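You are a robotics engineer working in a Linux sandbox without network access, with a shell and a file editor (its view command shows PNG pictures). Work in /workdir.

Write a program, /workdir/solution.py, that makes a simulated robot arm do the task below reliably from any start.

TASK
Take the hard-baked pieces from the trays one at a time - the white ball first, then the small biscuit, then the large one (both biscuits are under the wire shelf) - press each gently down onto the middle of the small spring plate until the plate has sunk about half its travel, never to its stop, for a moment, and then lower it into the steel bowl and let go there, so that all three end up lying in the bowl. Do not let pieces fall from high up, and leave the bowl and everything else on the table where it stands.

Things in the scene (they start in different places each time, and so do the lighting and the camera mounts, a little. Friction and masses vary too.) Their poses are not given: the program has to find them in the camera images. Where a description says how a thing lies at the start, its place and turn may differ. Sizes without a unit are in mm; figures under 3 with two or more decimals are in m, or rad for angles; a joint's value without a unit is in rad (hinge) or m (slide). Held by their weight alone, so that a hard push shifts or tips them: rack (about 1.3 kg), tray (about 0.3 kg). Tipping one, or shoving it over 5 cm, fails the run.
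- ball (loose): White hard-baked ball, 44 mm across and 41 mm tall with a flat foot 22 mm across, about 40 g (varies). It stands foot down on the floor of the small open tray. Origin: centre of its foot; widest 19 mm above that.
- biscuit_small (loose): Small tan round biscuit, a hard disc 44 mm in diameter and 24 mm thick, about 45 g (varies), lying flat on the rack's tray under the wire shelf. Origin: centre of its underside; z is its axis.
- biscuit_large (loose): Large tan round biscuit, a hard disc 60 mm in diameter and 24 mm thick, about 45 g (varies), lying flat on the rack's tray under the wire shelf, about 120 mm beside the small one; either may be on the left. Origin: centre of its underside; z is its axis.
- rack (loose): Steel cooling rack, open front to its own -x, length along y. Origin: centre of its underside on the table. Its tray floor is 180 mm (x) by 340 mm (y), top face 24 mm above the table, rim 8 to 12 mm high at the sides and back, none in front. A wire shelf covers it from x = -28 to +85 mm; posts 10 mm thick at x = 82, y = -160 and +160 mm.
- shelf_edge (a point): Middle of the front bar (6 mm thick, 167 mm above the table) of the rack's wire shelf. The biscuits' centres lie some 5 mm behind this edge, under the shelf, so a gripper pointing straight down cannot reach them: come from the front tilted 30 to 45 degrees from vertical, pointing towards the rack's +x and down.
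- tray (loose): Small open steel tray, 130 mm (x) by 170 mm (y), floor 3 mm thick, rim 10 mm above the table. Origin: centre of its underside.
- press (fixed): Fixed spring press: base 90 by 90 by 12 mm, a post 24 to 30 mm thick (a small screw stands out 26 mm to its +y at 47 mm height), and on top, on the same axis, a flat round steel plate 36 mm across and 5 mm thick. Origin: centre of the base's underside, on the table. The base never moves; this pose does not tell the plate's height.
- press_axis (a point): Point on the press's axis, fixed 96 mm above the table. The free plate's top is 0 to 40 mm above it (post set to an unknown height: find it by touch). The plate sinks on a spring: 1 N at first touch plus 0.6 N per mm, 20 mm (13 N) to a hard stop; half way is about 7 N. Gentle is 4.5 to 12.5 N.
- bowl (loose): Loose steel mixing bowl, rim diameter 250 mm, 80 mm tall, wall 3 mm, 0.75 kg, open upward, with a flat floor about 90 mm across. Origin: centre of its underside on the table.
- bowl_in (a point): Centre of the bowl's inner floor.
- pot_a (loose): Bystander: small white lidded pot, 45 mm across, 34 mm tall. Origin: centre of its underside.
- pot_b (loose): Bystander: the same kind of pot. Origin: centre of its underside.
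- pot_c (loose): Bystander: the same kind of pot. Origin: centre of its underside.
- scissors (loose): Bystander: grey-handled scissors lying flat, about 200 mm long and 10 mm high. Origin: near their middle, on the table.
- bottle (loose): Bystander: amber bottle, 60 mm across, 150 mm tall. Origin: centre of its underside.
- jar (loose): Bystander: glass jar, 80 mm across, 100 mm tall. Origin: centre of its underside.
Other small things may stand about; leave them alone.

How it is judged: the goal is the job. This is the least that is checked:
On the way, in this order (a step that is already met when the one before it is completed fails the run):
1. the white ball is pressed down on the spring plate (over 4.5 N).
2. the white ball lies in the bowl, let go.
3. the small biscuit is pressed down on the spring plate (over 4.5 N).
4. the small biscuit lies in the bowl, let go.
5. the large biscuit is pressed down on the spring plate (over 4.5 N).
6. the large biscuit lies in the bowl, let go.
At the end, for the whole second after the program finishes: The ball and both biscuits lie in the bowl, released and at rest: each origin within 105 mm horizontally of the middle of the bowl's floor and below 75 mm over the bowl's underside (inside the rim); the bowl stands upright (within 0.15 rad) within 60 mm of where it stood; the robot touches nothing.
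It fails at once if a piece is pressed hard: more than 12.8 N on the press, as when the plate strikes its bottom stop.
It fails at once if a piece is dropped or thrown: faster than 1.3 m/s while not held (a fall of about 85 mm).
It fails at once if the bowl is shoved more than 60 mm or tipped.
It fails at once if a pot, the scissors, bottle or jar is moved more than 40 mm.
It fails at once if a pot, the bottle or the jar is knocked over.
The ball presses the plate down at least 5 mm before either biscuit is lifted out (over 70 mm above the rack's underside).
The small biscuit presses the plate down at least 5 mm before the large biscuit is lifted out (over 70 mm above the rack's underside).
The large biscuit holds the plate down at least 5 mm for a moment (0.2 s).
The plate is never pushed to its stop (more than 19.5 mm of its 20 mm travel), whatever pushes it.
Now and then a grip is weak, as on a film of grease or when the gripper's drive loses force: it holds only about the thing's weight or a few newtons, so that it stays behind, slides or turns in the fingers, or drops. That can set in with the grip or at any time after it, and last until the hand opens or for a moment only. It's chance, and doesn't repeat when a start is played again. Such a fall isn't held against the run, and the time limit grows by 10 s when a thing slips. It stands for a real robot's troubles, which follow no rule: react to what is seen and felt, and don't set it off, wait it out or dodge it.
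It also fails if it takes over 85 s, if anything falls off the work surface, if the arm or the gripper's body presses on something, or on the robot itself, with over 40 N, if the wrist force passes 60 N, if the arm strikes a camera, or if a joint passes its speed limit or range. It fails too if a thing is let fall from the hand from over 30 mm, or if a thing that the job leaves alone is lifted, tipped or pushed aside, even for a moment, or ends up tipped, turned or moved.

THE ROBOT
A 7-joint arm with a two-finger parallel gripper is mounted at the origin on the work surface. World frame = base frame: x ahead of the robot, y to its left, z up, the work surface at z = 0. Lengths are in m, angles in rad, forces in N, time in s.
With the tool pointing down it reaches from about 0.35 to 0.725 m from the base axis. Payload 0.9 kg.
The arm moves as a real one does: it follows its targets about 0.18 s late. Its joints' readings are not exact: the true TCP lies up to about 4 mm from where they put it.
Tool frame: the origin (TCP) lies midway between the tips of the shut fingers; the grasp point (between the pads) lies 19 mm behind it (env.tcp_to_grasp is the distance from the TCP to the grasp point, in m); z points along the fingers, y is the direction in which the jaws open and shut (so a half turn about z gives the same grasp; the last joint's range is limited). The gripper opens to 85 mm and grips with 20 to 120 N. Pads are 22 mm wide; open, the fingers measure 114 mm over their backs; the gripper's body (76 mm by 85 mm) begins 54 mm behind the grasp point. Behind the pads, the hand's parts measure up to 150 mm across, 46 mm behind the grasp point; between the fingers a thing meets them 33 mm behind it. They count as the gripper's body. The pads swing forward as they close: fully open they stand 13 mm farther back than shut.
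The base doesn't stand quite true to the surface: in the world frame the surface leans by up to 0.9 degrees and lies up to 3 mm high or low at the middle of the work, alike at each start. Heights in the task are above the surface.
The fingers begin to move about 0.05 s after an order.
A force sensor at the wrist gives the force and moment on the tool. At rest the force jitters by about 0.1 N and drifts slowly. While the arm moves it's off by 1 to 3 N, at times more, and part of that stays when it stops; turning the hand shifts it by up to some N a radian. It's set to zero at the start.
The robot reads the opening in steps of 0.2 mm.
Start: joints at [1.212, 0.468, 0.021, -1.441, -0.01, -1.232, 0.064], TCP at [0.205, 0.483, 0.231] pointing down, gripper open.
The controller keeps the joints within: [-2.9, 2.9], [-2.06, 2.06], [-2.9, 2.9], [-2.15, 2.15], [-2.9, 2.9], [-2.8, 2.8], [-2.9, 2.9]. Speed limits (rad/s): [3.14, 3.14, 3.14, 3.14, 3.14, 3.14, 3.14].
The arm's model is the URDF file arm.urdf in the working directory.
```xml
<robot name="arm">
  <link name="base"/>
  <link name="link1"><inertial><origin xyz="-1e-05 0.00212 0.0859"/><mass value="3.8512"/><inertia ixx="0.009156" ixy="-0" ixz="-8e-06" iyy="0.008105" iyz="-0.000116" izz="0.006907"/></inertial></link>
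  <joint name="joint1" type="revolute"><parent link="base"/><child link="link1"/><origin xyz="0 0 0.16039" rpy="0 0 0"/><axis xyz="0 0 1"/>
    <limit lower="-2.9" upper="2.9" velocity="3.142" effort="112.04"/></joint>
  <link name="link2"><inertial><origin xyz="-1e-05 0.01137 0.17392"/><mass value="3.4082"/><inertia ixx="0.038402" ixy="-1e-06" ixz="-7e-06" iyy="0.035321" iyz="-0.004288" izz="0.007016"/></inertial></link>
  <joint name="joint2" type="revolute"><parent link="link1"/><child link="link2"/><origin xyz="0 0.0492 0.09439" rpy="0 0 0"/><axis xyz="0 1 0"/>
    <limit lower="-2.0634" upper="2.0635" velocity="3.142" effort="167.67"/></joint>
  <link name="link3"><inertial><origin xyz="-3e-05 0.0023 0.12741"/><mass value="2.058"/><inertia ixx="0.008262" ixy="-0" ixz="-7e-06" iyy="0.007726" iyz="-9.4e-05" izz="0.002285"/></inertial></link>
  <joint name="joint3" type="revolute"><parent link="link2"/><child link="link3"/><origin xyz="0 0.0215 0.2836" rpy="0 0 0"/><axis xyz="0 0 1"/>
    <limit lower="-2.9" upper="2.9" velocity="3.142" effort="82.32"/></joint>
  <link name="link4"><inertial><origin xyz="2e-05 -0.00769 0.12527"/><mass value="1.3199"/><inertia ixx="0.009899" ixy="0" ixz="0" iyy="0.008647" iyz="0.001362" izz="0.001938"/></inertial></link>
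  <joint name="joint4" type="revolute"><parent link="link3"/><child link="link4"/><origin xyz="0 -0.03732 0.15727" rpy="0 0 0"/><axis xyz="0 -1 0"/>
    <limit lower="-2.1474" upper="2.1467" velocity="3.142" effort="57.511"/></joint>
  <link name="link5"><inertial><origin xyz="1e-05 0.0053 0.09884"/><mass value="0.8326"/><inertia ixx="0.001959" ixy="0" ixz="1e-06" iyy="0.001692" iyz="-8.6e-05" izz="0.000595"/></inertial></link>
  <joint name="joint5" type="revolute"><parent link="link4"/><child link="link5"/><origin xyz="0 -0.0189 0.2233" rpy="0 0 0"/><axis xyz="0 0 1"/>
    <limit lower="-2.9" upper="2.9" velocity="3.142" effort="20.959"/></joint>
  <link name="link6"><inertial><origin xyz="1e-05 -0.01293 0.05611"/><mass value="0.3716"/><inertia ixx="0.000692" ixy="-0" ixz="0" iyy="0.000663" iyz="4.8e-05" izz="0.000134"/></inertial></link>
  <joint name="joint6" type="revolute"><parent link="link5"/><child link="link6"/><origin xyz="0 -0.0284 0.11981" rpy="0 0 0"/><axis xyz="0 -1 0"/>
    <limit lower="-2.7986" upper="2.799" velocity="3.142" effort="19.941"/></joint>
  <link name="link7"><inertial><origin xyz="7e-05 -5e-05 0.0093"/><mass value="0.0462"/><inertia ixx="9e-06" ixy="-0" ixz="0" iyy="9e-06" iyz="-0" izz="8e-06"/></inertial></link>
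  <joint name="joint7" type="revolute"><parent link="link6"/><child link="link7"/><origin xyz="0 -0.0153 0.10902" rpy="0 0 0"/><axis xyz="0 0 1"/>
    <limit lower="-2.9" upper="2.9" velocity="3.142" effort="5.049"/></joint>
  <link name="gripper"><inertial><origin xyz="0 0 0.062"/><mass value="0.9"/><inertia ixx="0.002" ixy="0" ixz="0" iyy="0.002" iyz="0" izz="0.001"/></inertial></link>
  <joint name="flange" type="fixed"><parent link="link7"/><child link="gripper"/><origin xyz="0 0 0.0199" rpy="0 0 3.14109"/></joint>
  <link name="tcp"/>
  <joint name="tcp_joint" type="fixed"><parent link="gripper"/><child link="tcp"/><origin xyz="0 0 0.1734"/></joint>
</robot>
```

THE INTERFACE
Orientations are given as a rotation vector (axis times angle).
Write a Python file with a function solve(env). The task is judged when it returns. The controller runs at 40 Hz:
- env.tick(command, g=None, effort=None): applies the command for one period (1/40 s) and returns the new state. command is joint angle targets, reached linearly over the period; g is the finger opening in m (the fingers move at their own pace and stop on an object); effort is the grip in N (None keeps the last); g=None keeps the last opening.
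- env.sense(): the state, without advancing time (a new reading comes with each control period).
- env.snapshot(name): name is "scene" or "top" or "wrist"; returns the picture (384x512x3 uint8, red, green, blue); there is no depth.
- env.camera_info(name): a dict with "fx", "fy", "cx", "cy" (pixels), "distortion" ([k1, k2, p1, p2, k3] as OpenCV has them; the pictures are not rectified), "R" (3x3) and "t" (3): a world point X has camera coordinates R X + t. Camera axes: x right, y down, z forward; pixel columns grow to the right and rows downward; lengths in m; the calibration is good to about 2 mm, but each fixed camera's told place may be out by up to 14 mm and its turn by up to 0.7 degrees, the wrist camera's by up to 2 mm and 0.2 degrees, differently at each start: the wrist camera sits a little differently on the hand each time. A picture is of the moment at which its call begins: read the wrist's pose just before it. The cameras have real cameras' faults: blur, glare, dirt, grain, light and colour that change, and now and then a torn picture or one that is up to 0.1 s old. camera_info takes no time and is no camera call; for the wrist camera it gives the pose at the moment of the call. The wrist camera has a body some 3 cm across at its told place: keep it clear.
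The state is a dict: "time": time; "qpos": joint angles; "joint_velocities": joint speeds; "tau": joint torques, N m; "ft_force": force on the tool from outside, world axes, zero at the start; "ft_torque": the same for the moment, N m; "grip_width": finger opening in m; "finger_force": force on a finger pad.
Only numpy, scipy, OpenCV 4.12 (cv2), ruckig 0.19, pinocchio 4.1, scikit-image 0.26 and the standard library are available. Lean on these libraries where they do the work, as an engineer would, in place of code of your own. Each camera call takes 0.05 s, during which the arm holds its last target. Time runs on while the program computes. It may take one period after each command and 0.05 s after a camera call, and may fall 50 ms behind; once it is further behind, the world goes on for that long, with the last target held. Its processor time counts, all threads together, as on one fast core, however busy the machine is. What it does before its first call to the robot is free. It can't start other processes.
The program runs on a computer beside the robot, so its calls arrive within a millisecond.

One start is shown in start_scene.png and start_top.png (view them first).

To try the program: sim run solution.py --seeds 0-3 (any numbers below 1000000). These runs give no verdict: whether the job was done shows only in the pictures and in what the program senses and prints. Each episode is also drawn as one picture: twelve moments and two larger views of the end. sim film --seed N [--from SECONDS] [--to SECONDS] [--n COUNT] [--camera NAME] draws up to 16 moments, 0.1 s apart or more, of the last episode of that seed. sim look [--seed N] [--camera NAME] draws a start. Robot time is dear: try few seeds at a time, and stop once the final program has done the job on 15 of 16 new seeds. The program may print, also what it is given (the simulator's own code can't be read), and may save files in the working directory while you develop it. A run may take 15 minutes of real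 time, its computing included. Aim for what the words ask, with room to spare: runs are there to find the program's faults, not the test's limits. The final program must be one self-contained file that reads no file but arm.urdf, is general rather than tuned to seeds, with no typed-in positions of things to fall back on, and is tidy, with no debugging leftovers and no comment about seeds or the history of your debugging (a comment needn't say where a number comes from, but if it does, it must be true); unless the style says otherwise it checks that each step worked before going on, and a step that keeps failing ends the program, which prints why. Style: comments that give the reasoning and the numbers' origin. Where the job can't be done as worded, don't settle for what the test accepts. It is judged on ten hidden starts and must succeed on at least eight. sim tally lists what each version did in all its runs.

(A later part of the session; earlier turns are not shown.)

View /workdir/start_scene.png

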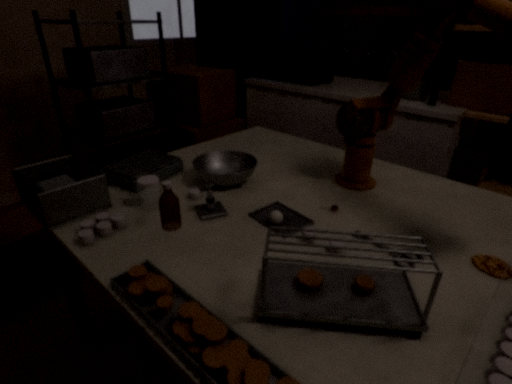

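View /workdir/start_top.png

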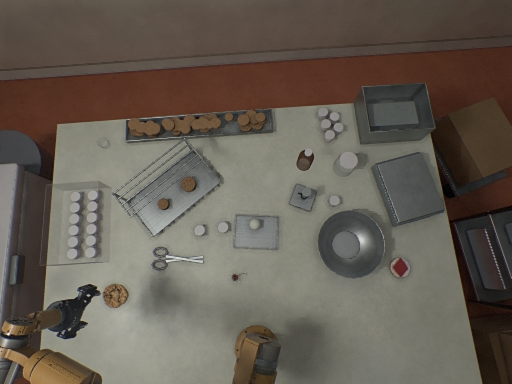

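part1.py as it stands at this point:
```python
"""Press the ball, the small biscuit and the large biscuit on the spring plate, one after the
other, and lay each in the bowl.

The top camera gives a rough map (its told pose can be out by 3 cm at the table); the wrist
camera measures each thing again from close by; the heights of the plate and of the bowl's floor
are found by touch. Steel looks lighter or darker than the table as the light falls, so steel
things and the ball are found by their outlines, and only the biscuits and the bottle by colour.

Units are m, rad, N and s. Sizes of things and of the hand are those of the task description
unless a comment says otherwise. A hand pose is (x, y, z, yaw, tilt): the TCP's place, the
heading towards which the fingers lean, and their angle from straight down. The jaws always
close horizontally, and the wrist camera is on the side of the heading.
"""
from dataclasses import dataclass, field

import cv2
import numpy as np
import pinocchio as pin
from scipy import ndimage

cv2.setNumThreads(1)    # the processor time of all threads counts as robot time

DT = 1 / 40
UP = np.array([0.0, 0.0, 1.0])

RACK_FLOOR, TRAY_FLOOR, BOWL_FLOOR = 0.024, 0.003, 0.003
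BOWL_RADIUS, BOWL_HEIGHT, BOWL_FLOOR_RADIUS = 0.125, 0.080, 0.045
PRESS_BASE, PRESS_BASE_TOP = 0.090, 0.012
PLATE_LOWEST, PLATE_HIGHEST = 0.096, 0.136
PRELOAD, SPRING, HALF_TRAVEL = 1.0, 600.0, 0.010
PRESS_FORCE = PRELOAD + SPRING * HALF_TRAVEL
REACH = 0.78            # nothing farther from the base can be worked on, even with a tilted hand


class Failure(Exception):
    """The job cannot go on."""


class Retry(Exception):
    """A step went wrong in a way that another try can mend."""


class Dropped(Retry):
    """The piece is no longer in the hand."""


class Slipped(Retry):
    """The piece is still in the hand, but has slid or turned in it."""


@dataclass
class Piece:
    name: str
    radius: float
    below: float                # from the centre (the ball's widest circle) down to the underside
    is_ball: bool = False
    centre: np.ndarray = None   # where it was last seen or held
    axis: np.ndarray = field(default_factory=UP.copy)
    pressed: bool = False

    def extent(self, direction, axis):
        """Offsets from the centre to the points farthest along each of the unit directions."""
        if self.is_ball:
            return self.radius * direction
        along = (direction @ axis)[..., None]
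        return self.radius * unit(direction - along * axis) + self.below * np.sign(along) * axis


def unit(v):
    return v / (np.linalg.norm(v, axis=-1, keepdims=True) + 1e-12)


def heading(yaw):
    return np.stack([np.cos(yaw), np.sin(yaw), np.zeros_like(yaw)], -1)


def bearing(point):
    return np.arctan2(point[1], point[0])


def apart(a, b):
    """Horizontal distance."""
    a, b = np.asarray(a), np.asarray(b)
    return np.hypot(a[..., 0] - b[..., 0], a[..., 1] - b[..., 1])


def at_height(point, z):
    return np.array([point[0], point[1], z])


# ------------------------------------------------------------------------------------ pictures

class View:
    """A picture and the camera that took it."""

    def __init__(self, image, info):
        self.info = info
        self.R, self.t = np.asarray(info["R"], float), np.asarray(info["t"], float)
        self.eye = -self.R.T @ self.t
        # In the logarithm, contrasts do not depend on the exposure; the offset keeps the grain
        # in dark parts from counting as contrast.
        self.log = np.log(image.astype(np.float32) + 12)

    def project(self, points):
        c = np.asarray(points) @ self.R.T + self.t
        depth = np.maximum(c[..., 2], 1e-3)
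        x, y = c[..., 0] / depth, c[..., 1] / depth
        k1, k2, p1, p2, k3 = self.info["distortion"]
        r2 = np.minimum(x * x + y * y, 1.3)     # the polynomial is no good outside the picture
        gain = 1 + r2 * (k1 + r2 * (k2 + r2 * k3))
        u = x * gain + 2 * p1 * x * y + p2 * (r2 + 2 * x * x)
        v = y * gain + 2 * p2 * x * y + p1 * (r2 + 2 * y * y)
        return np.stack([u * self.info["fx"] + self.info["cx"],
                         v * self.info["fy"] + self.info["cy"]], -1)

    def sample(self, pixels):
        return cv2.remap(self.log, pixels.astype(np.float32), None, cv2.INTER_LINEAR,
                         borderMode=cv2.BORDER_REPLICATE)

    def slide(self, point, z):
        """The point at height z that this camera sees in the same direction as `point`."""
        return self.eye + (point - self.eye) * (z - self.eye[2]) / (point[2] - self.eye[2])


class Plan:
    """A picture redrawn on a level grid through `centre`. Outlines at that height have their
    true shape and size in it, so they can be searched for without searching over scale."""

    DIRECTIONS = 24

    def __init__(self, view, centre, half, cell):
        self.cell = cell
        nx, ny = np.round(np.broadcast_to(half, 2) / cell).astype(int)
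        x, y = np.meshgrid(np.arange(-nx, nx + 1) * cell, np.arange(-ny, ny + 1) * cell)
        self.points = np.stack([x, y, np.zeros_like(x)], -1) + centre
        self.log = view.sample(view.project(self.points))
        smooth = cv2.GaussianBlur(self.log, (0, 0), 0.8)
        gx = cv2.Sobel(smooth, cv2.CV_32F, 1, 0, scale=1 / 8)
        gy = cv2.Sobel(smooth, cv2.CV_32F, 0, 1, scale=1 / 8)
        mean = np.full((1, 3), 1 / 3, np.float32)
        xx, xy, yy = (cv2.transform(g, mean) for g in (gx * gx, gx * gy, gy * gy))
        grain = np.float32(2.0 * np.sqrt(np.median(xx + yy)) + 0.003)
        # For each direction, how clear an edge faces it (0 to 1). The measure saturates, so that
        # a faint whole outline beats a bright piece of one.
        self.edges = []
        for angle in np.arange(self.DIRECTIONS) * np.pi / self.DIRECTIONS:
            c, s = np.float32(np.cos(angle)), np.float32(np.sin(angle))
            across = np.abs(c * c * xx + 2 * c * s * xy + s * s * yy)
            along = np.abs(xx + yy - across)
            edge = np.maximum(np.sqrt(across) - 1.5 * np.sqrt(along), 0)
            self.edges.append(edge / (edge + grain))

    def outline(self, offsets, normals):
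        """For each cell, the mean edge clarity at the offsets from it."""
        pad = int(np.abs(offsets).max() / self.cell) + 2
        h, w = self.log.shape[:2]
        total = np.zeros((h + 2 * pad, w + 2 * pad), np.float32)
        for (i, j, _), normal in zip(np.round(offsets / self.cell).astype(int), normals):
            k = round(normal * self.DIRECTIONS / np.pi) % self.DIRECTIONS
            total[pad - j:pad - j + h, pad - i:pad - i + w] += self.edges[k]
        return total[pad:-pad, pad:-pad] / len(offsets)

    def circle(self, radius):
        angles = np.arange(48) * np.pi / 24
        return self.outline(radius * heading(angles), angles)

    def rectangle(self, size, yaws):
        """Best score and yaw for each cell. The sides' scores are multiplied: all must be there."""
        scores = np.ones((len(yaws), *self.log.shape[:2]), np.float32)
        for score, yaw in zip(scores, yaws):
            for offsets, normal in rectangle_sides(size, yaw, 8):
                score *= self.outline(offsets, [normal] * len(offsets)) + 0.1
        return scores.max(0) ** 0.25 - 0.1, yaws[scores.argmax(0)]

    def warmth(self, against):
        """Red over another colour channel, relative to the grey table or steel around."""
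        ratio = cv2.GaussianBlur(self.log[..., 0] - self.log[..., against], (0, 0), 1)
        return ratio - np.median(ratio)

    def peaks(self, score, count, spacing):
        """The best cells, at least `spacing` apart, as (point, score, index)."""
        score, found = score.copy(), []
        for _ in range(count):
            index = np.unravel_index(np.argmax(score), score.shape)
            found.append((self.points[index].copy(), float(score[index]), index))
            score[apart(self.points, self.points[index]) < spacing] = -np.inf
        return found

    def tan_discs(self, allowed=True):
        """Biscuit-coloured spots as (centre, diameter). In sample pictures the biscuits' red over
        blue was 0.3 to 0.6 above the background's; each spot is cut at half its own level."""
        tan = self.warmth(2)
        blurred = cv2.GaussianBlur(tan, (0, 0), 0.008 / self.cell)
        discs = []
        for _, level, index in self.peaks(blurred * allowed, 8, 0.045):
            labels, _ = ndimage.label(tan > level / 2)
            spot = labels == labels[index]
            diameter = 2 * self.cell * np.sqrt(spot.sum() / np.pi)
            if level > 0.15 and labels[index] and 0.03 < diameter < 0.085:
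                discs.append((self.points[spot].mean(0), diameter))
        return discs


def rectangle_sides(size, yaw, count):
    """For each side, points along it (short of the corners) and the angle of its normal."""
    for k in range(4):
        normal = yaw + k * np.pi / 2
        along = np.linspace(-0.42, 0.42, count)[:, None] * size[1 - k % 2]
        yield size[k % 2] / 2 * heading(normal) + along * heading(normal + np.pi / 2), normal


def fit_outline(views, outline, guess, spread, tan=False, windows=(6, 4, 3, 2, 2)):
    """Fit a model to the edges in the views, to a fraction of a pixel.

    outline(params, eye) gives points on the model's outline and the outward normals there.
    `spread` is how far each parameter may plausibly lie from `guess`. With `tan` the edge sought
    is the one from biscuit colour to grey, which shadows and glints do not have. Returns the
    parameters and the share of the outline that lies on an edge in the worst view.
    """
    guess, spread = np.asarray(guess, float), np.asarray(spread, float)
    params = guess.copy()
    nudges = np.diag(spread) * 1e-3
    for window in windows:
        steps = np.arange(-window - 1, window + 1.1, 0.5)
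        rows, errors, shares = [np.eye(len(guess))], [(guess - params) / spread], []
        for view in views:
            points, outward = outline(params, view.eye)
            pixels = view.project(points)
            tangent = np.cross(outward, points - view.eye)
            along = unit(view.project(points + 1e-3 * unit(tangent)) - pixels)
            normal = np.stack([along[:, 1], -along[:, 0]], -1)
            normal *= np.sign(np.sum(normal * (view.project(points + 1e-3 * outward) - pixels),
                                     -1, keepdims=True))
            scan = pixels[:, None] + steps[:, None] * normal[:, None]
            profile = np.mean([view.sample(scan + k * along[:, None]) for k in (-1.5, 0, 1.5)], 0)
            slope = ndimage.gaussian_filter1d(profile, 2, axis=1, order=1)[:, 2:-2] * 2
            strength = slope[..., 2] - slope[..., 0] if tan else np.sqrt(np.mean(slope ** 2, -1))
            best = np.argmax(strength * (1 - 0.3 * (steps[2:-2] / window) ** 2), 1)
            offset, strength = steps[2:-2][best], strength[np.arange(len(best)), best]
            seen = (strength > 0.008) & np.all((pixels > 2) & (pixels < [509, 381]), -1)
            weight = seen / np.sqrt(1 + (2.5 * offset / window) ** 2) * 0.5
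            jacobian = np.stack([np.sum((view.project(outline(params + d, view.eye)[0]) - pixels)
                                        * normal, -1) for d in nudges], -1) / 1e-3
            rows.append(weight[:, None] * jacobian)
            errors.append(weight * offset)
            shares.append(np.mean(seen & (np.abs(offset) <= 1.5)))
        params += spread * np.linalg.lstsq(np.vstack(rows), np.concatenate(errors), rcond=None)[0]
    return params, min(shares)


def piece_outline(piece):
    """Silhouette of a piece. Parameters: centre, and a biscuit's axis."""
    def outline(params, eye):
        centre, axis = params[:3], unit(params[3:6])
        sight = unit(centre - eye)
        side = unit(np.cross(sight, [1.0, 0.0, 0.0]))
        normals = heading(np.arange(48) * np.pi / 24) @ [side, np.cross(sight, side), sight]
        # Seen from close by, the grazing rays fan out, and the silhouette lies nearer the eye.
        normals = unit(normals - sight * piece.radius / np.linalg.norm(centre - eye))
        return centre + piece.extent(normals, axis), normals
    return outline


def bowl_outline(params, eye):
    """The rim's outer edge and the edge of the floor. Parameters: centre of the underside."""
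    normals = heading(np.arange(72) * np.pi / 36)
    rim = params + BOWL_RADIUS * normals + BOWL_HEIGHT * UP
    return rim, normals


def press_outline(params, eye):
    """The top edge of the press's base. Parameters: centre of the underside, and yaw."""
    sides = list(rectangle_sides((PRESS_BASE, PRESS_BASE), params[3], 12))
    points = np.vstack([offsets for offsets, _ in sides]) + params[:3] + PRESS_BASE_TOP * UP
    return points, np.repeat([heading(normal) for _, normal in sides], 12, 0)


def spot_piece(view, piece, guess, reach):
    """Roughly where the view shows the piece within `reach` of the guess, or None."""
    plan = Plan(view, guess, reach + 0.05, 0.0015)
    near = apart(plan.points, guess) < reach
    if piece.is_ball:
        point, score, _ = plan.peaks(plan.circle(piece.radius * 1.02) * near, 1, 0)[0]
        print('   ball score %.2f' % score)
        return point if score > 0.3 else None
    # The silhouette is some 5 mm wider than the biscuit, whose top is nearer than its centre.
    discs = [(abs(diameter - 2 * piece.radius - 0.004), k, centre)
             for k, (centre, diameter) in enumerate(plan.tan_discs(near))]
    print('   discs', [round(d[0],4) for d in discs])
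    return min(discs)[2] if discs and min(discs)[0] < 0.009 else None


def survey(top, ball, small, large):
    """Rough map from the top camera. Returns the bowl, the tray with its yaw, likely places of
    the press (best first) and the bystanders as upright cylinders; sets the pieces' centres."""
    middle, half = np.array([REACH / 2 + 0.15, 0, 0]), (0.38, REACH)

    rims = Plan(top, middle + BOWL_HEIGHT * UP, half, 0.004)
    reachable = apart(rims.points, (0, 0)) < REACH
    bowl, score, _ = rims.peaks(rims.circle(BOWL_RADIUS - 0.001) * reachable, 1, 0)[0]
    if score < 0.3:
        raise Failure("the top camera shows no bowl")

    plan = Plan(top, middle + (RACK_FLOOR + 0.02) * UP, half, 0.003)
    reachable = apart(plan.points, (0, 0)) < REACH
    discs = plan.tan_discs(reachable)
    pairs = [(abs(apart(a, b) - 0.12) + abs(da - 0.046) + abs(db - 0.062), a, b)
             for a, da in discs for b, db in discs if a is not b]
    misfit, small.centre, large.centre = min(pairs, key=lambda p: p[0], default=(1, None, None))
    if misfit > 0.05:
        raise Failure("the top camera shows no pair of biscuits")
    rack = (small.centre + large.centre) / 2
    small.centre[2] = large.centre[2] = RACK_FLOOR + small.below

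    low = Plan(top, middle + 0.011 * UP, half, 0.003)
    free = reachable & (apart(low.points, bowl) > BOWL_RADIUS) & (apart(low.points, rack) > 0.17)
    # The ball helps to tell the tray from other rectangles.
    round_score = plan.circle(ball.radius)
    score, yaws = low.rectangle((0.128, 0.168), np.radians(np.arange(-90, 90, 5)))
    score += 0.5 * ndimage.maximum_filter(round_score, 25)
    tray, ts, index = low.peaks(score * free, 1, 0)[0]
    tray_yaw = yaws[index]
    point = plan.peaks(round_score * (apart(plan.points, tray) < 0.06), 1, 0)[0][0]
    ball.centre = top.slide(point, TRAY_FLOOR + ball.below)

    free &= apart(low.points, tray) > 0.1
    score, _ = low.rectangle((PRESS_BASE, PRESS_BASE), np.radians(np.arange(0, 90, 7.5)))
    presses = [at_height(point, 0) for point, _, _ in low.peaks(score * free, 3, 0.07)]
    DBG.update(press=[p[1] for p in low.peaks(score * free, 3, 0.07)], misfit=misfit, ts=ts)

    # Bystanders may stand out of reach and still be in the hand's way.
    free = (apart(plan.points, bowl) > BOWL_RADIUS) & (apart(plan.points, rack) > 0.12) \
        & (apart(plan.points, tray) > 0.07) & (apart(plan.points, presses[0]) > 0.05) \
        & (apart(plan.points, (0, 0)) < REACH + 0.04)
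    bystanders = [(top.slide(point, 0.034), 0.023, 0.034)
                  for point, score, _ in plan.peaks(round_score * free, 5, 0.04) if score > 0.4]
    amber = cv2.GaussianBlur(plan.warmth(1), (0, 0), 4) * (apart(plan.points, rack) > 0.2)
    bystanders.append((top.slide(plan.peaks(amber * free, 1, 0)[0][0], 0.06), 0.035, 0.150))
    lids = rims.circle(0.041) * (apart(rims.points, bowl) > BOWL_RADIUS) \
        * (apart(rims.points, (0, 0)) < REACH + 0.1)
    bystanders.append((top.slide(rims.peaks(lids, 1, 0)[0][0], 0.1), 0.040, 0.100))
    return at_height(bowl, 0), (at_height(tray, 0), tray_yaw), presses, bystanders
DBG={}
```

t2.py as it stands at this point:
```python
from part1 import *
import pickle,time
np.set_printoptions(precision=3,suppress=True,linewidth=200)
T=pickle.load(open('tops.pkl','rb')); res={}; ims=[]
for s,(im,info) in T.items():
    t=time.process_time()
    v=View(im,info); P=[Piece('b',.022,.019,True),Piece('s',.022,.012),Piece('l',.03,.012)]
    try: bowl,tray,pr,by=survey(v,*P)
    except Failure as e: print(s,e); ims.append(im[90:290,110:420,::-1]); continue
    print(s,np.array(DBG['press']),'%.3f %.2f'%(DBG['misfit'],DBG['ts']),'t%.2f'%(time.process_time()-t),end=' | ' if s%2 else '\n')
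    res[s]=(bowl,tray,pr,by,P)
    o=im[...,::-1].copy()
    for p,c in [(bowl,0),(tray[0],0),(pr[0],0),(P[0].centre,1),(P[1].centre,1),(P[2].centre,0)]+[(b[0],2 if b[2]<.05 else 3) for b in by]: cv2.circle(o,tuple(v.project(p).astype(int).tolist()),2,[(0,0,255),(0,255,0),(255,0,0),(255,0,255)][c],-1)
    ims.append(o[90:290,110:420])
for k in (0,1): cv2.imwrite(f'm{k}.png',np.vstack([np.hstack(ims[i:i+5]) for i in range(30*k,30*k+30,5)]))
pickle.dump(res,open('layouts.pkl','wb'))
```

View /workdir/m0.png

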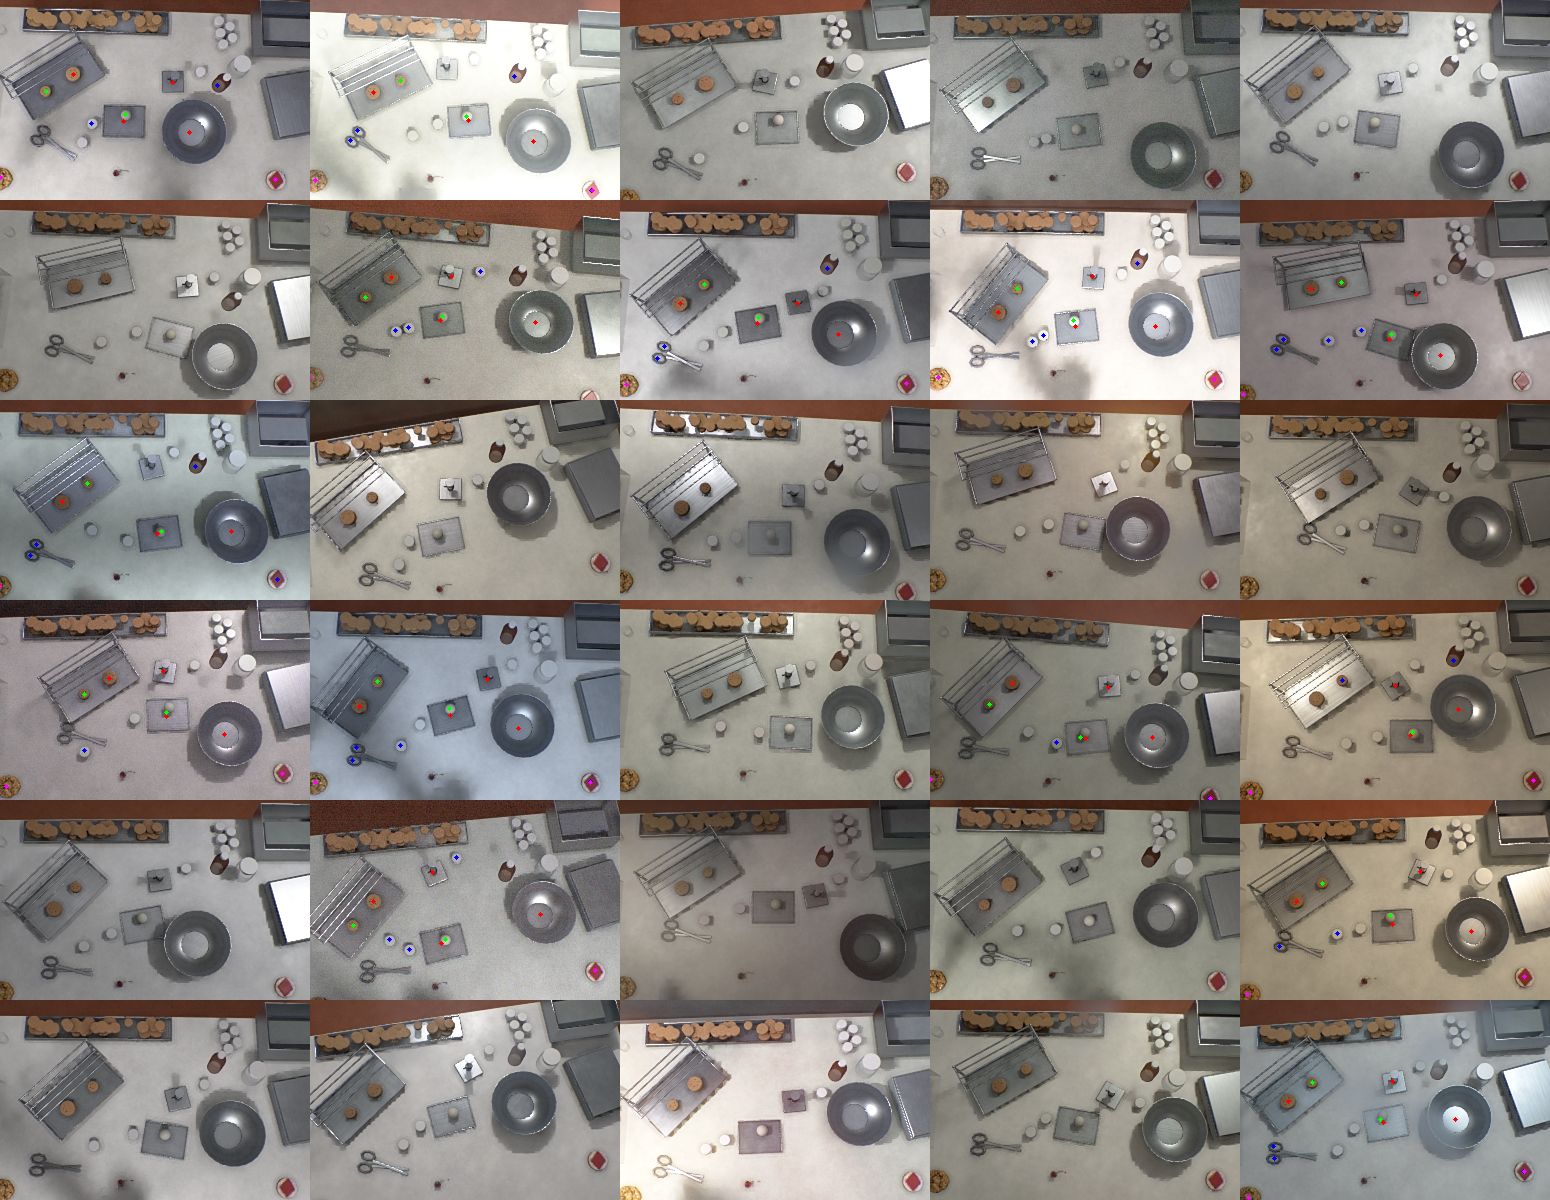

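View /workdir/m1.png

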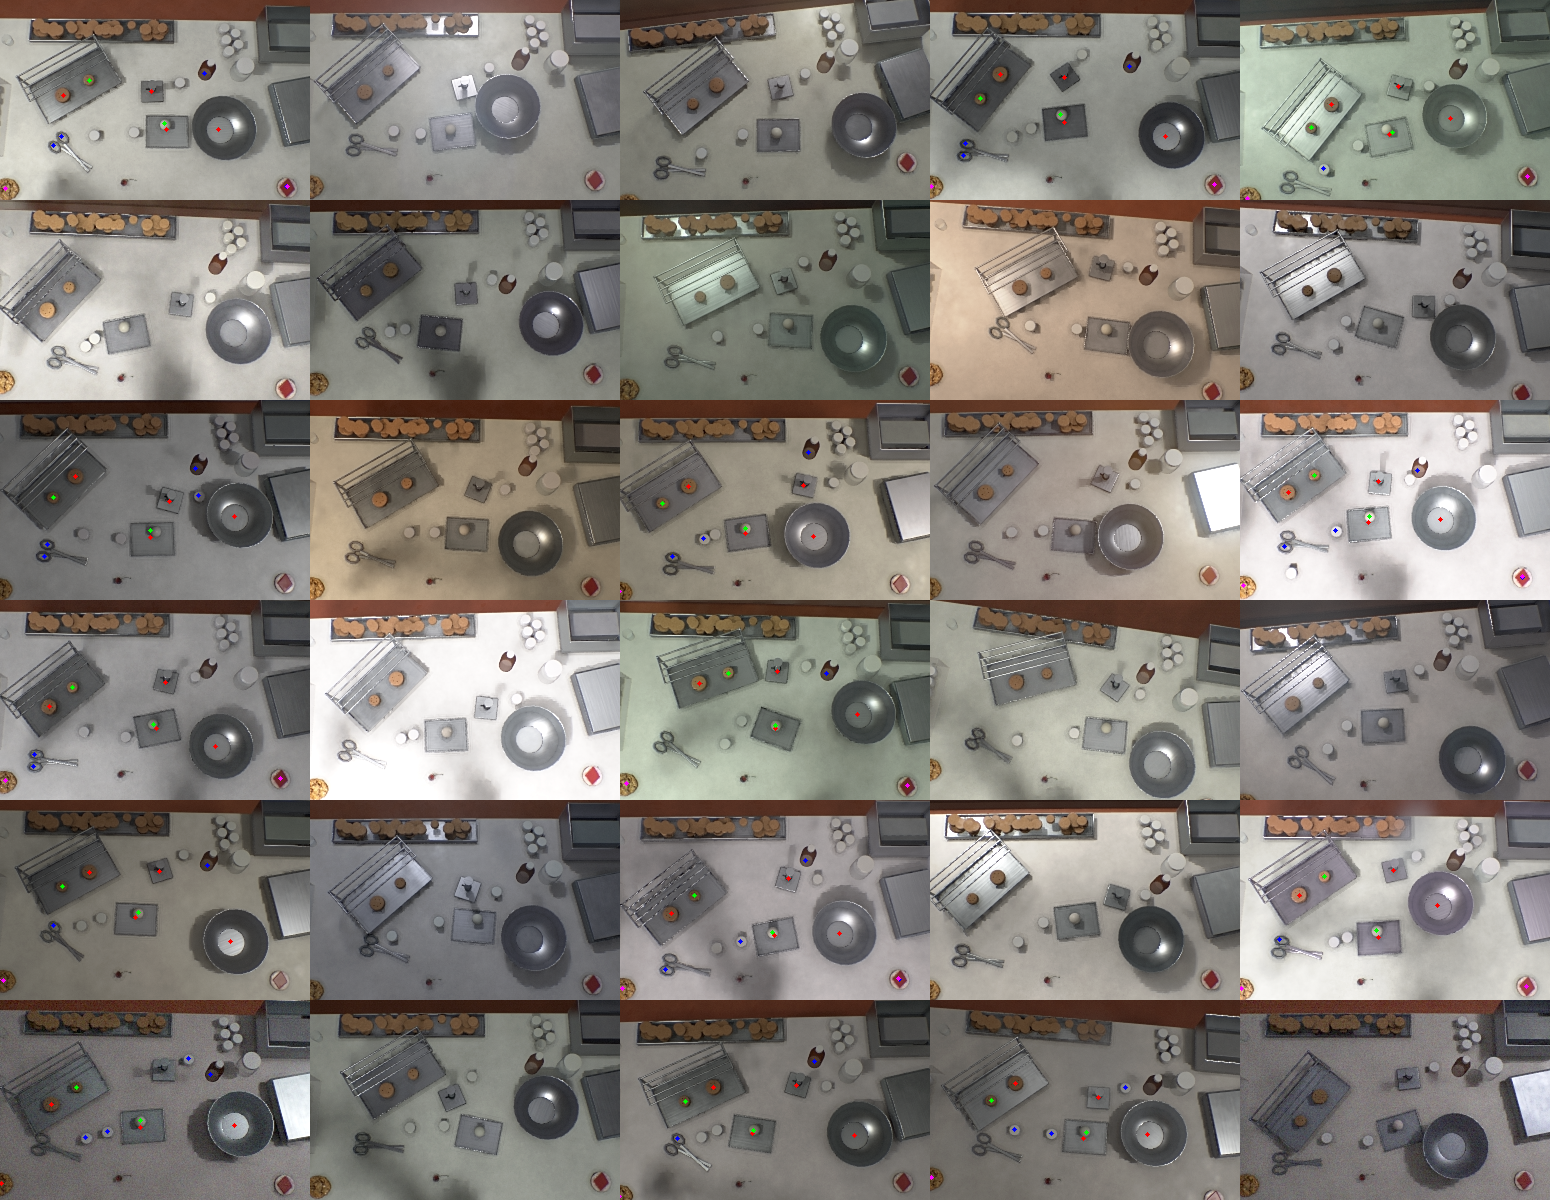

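```bash
cd /workdir; python - <<'E'
s=open('part1.py').read()
a=s.index('def survey('); 
s=s[:a]+'''def work_plan(top, z, cell=0.003):
    """Plan of the table ahead of the robot, and the mask of the part that the arm can work on."""
    plan = Plan(top, np.array([0.53, 0.0, z]), (0.36, 0.64), cell)
    radius = apart(plan.points, (0, 0))
    ahead = plan.points[..., 0] > np.cos(SECTOR) * radius
    return plan, ahead & (radius > 0.3) & (radius < REACH)


def survey(top, ball, small, large):
    """Rough map from the top camera. Returns the bowl, the tray, likely places of the press
    (best first) and the bottle, and sets the pieces' centres."""
    rims, workable = work_plan(top, BOWL_HEIGHT, 0.004)
    bowl, score, _ = rims.peaks(rims.circle(BOWL_RADIUS - 0.001) * workable, 1, 0)[0]
    if score < 0.3:
        raise Failure("the top camera shows no bowl")

    plan, workable = work_plan(top, RACK_FLOOR + 0.02)
    discs = plan.tan_discs(workable)
    pairs = [(abs(apart(a, b) - 0.12) + abs(da - 0.046) + abs(db - 0.062), a, b)
             for a, da in discs for b, db in discs if a is not b]
    misfit, small.centre, large.centre = min(pairs, key=lambda p: p[0], default=(1, None, None))
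    if misfit > 0.05:
        raise Failure("the top camera shows no pair of biscuits")
    small.centre[2] = large.centre[2] = RACK_FLOOR + small.below
    off_rack = apart(plan.points, (small.centre + large.centre) / 2) > 0.17

    # The ball in it helps to tell the tray from other rectangles.
    low, _ = work_plan(top, 0.011)
    free = workable & off_rack & (apart(low.points, bowl) > BOWL_RADIUS)
    roundness = plan.circle(ball.radius)
    score, _ = low.rectangle((0.128, 0.168), np.radians(np.arange(-90, 90, 5)))
    tray = low.peaks((score + 0.5 * ndimage.maximum_filter(roundness, 25)) * free, 1, 0)[0][0]
    point = plan.peaks(roundness * (apart(plan.points, tray) < 0.06), 1, 0)[0][0]
    ball.centre = top.slide(point, TRAY_FLOOR + ball.below)

    # The post shows as a dark spot in the middle of the press's base.
    grey = low.log.mean(2)
    dark = cv2.GaussianBlur(grey, (0, 0), 8) - cv2.GaussianBlur(grey, (0, 0), 1.5)
    score, _ = low.rectangle((PRESS_BASE, PRESS_BASE), np.radians(np.arange(0, 90, 7.5)))
    score += np.minimum(ndimage.maximum_filter(dark, 7), 0.15)
    free &= apart(low.points, tray) > 0.1
    presses = [at_height(point, 0) for point, _, _ in low.peaks(score * free, 3, 0.07)]
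    DBG.update(press=[p[1] for p in low.peaks(score * free, 3, 0.07)], misfit=misfit, ts=0)

    # The bottle is the one bystander tall enough to meet the hand at the press. It is the dark
    # red thing nearby.
    amber = cv2.GaussianBlur(np.minimum(plan.warmth(1), np.median(grey) - plan.log[..., 1]),
                             (0, 0), 5)
    near = off_rack & (apart(plan.points, presses[0]) < 0.3) \\
        & (apart(plan.points, (0, 0)) < REACH + 0.03)
    bottle = top.slide(plan.peaks(amber * near, 1, 0)[0][0], 0.06)
    return at_height(bowl, 0), at_height(tray, 0), presses, at_height(bottle, 0)
DBG={}
'''
s=s.replace("even with a tilted hand\n","even with a tilted hand\nSECTOR = np.radians(58)  # the work lies ahead of the robot, within this angle to either side\n")
s=s.replace('''        for _, level, index in self.peaks(blurred * allowed, 8, 0.045):
            labels, _''','''        summits = (blurred == ndimage.maximum_filter(blurred, int(0.04 / self.cell))) & allowed
        for index in zip(*np.nonzero(summits & (blurred > 0.15))):
            level = blurred[index]
            labels, _''').replace("if level > 0.15 and labels[index]","if labels[index]")
s=s.replace('''Parameters: centre, and a biscuit's axis."""''','''Parameters: centre, a biscuit's axis, and a scale for the size."""''').replace("return centre + piece.extent(normals, axis), normals","return centre + params[6] * piece.extent(normals, axis), normals")
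open('part1.py','w').write(s)
s=open('t2.py').read()
s=s.replace("(tray[0],0)","(tray,0)").replace("+[(b[0],2 if b[2]<.05 else 3) for b in by]","+[(by+.06*UP,3),(pr[1],2)]")
open('t2.py','w').write(s)
E
python t2.py
```

View /workdir/m0.png

View /workdir/m1.png

```text
10 [0.917 0.543 0.47 ] 0.012 0.00 t0.27
11 [0.66  0.505 0.483] 0.005 0.00 t0.17 | 12 [0.755 0.605 0.498] 0.009 0.00 t0.17
13 [0.671 0.506 0.465] 0.015 0.00 t0.17 | 14 [0.787 0.521 0.487] 0.006 0.00 t0.17
15 [0.776 0.571 0.528] 0.013 0.00 t0.17 | 16 [0.744 0.502 0.487] 0.011 0.00 t0.17
17 [0.933 0.571 0.555] 0.001 0.00 t0.16 | 18 [0.699 0.562 0.519] 0.008 0.00 t0.16
19 [0.749 0.506 0.461] 0.011 0.00 t0.17 | 20 [0.613 0.529 0.527] 0.013 0.00 t0.17
21 [0.816 0.533 0.498] 0.006 0.00 t0.17 | 22 [0.722 0.575 0.518] 0.011 0.00 t0.18
23 [0.871 0.55  0.491] 0.004 0.00 t0.17 | 24 [0.74  0.53  0.495] 0.010 0.00 t0.17
25 [0.702 0.523 0.511] 0.007 0.00 t0.17 | 26 [0.862 0.51  0.502] 0.002 0.00 t0.17
27 [0.763 0.523 0.511] 0.007 0.00 t0.17 | 28 [0.77  0.536 0.465] 0.010 0.00 t0.17
29 [0.782 0.525 0.514] 0.012 0.00 t0.17 | 30 [0.869 0.517 0.502] 0.002 0.00 t0.17
31 [0.633 0.475 0.461] 0.007 0.00 t0.18 | 32 [0.82  0.51  0.474] 0.009 0.00 t0.17
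33 [0.755 0.557 0.531] 0.004 0.00 t0.17 | 34 [0.705 0.529 0.458] 0.006 0.00 t0.17
35 [0.77  0.549 0.535] 0.010 0.00 t0.17 | 36 [0.787 0.543 0.505] 0.013 0.00 t0.17
37 [0.935 0.602 0.532] 0.003 0.00 t0.17 | 38 [0.786 0.551 0.514] 0.008 0.00 t0.16
39 [0.755 0.521 0.48 ] 0.008 0.00 t0.16 | 40 [0.933 0.531 0.527] 0.002 0.00 t0.16
41 [0.866 0.498 0.488] 0.017 0.00 t0.17 | 42 [0.739 0.55  0.52 ] 0.007 0.00 t0.17
43 [0.925 0.586 0.524] 0.004 0.00 t0.16 | 44 [0.774 0.542 0.539] 0.012 0.00 t0.16
45 [0.654 0.574 0.476] 0.002 0.00 t0.16 | 46 [0.769 0.512 0.494] 0.010 0.00 t0.16
47 [0.79  0.504 0.498] 0.014 0.00 t0.17 | 48 [0.632 0.551 0.507] 0.012 0.00 t0.16
49 [0.825 0.531 0.491] 0.011 0.00 t0.17 | 50 [0.887 0.521 0.516] 0.002 0.00 t0.17
51 [0.808 0.507 0.505] 0.005 0.00 t0.16 | 52 [0.758 0.522 0.511] 0.006 0.00 t0.16
53 [0.673 0.524 0.509] 0.007 0.00 t0.16 | 54 [0.711 0.543 0.508] 0.007 0.00 t0.17
55 [0.657 0.517 0.5  ] 0.001 0.00 t0.17 | 56 [0.836 0.544 0.541] 0.003 0.00 t0.17
57 [0.707 0.516 0.492] 0.004 0.00 t0.16 | 58 [0.666 0.544 0.516] 0.011 0.00 t0.16
59 [0.724 0.58  0.502] 0.026 0.00 t0.15 | 60 [0.851 0.509 0.472] 0.011 0.00 t0.16
61 [0.732 0.575 0.563] 0.010 0.00 t0.16 | 62 [0.694 0.538 0.503] 0.005 0.00 t0.15
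63 [0.856 0.534 0.506] 0.018 0.00 t0.15 | 64 [0.891 0.589 0.551] 0.003 0.00 t0.16
65 [0.505 0.424 0.423] 0.005 0.00 t0.17 | 66 [0.743 0.54  0.505] 0.006 0.00 t0.16
67 [0.774 0.544 0.519] 0.009 0.00 t0.16 | 68 [0.759 0.483 0.48 ] 0.006 0.00 t0.17
69 [0.613 0.448 0.44 ] 0.008 0.00 t0.18 |
```

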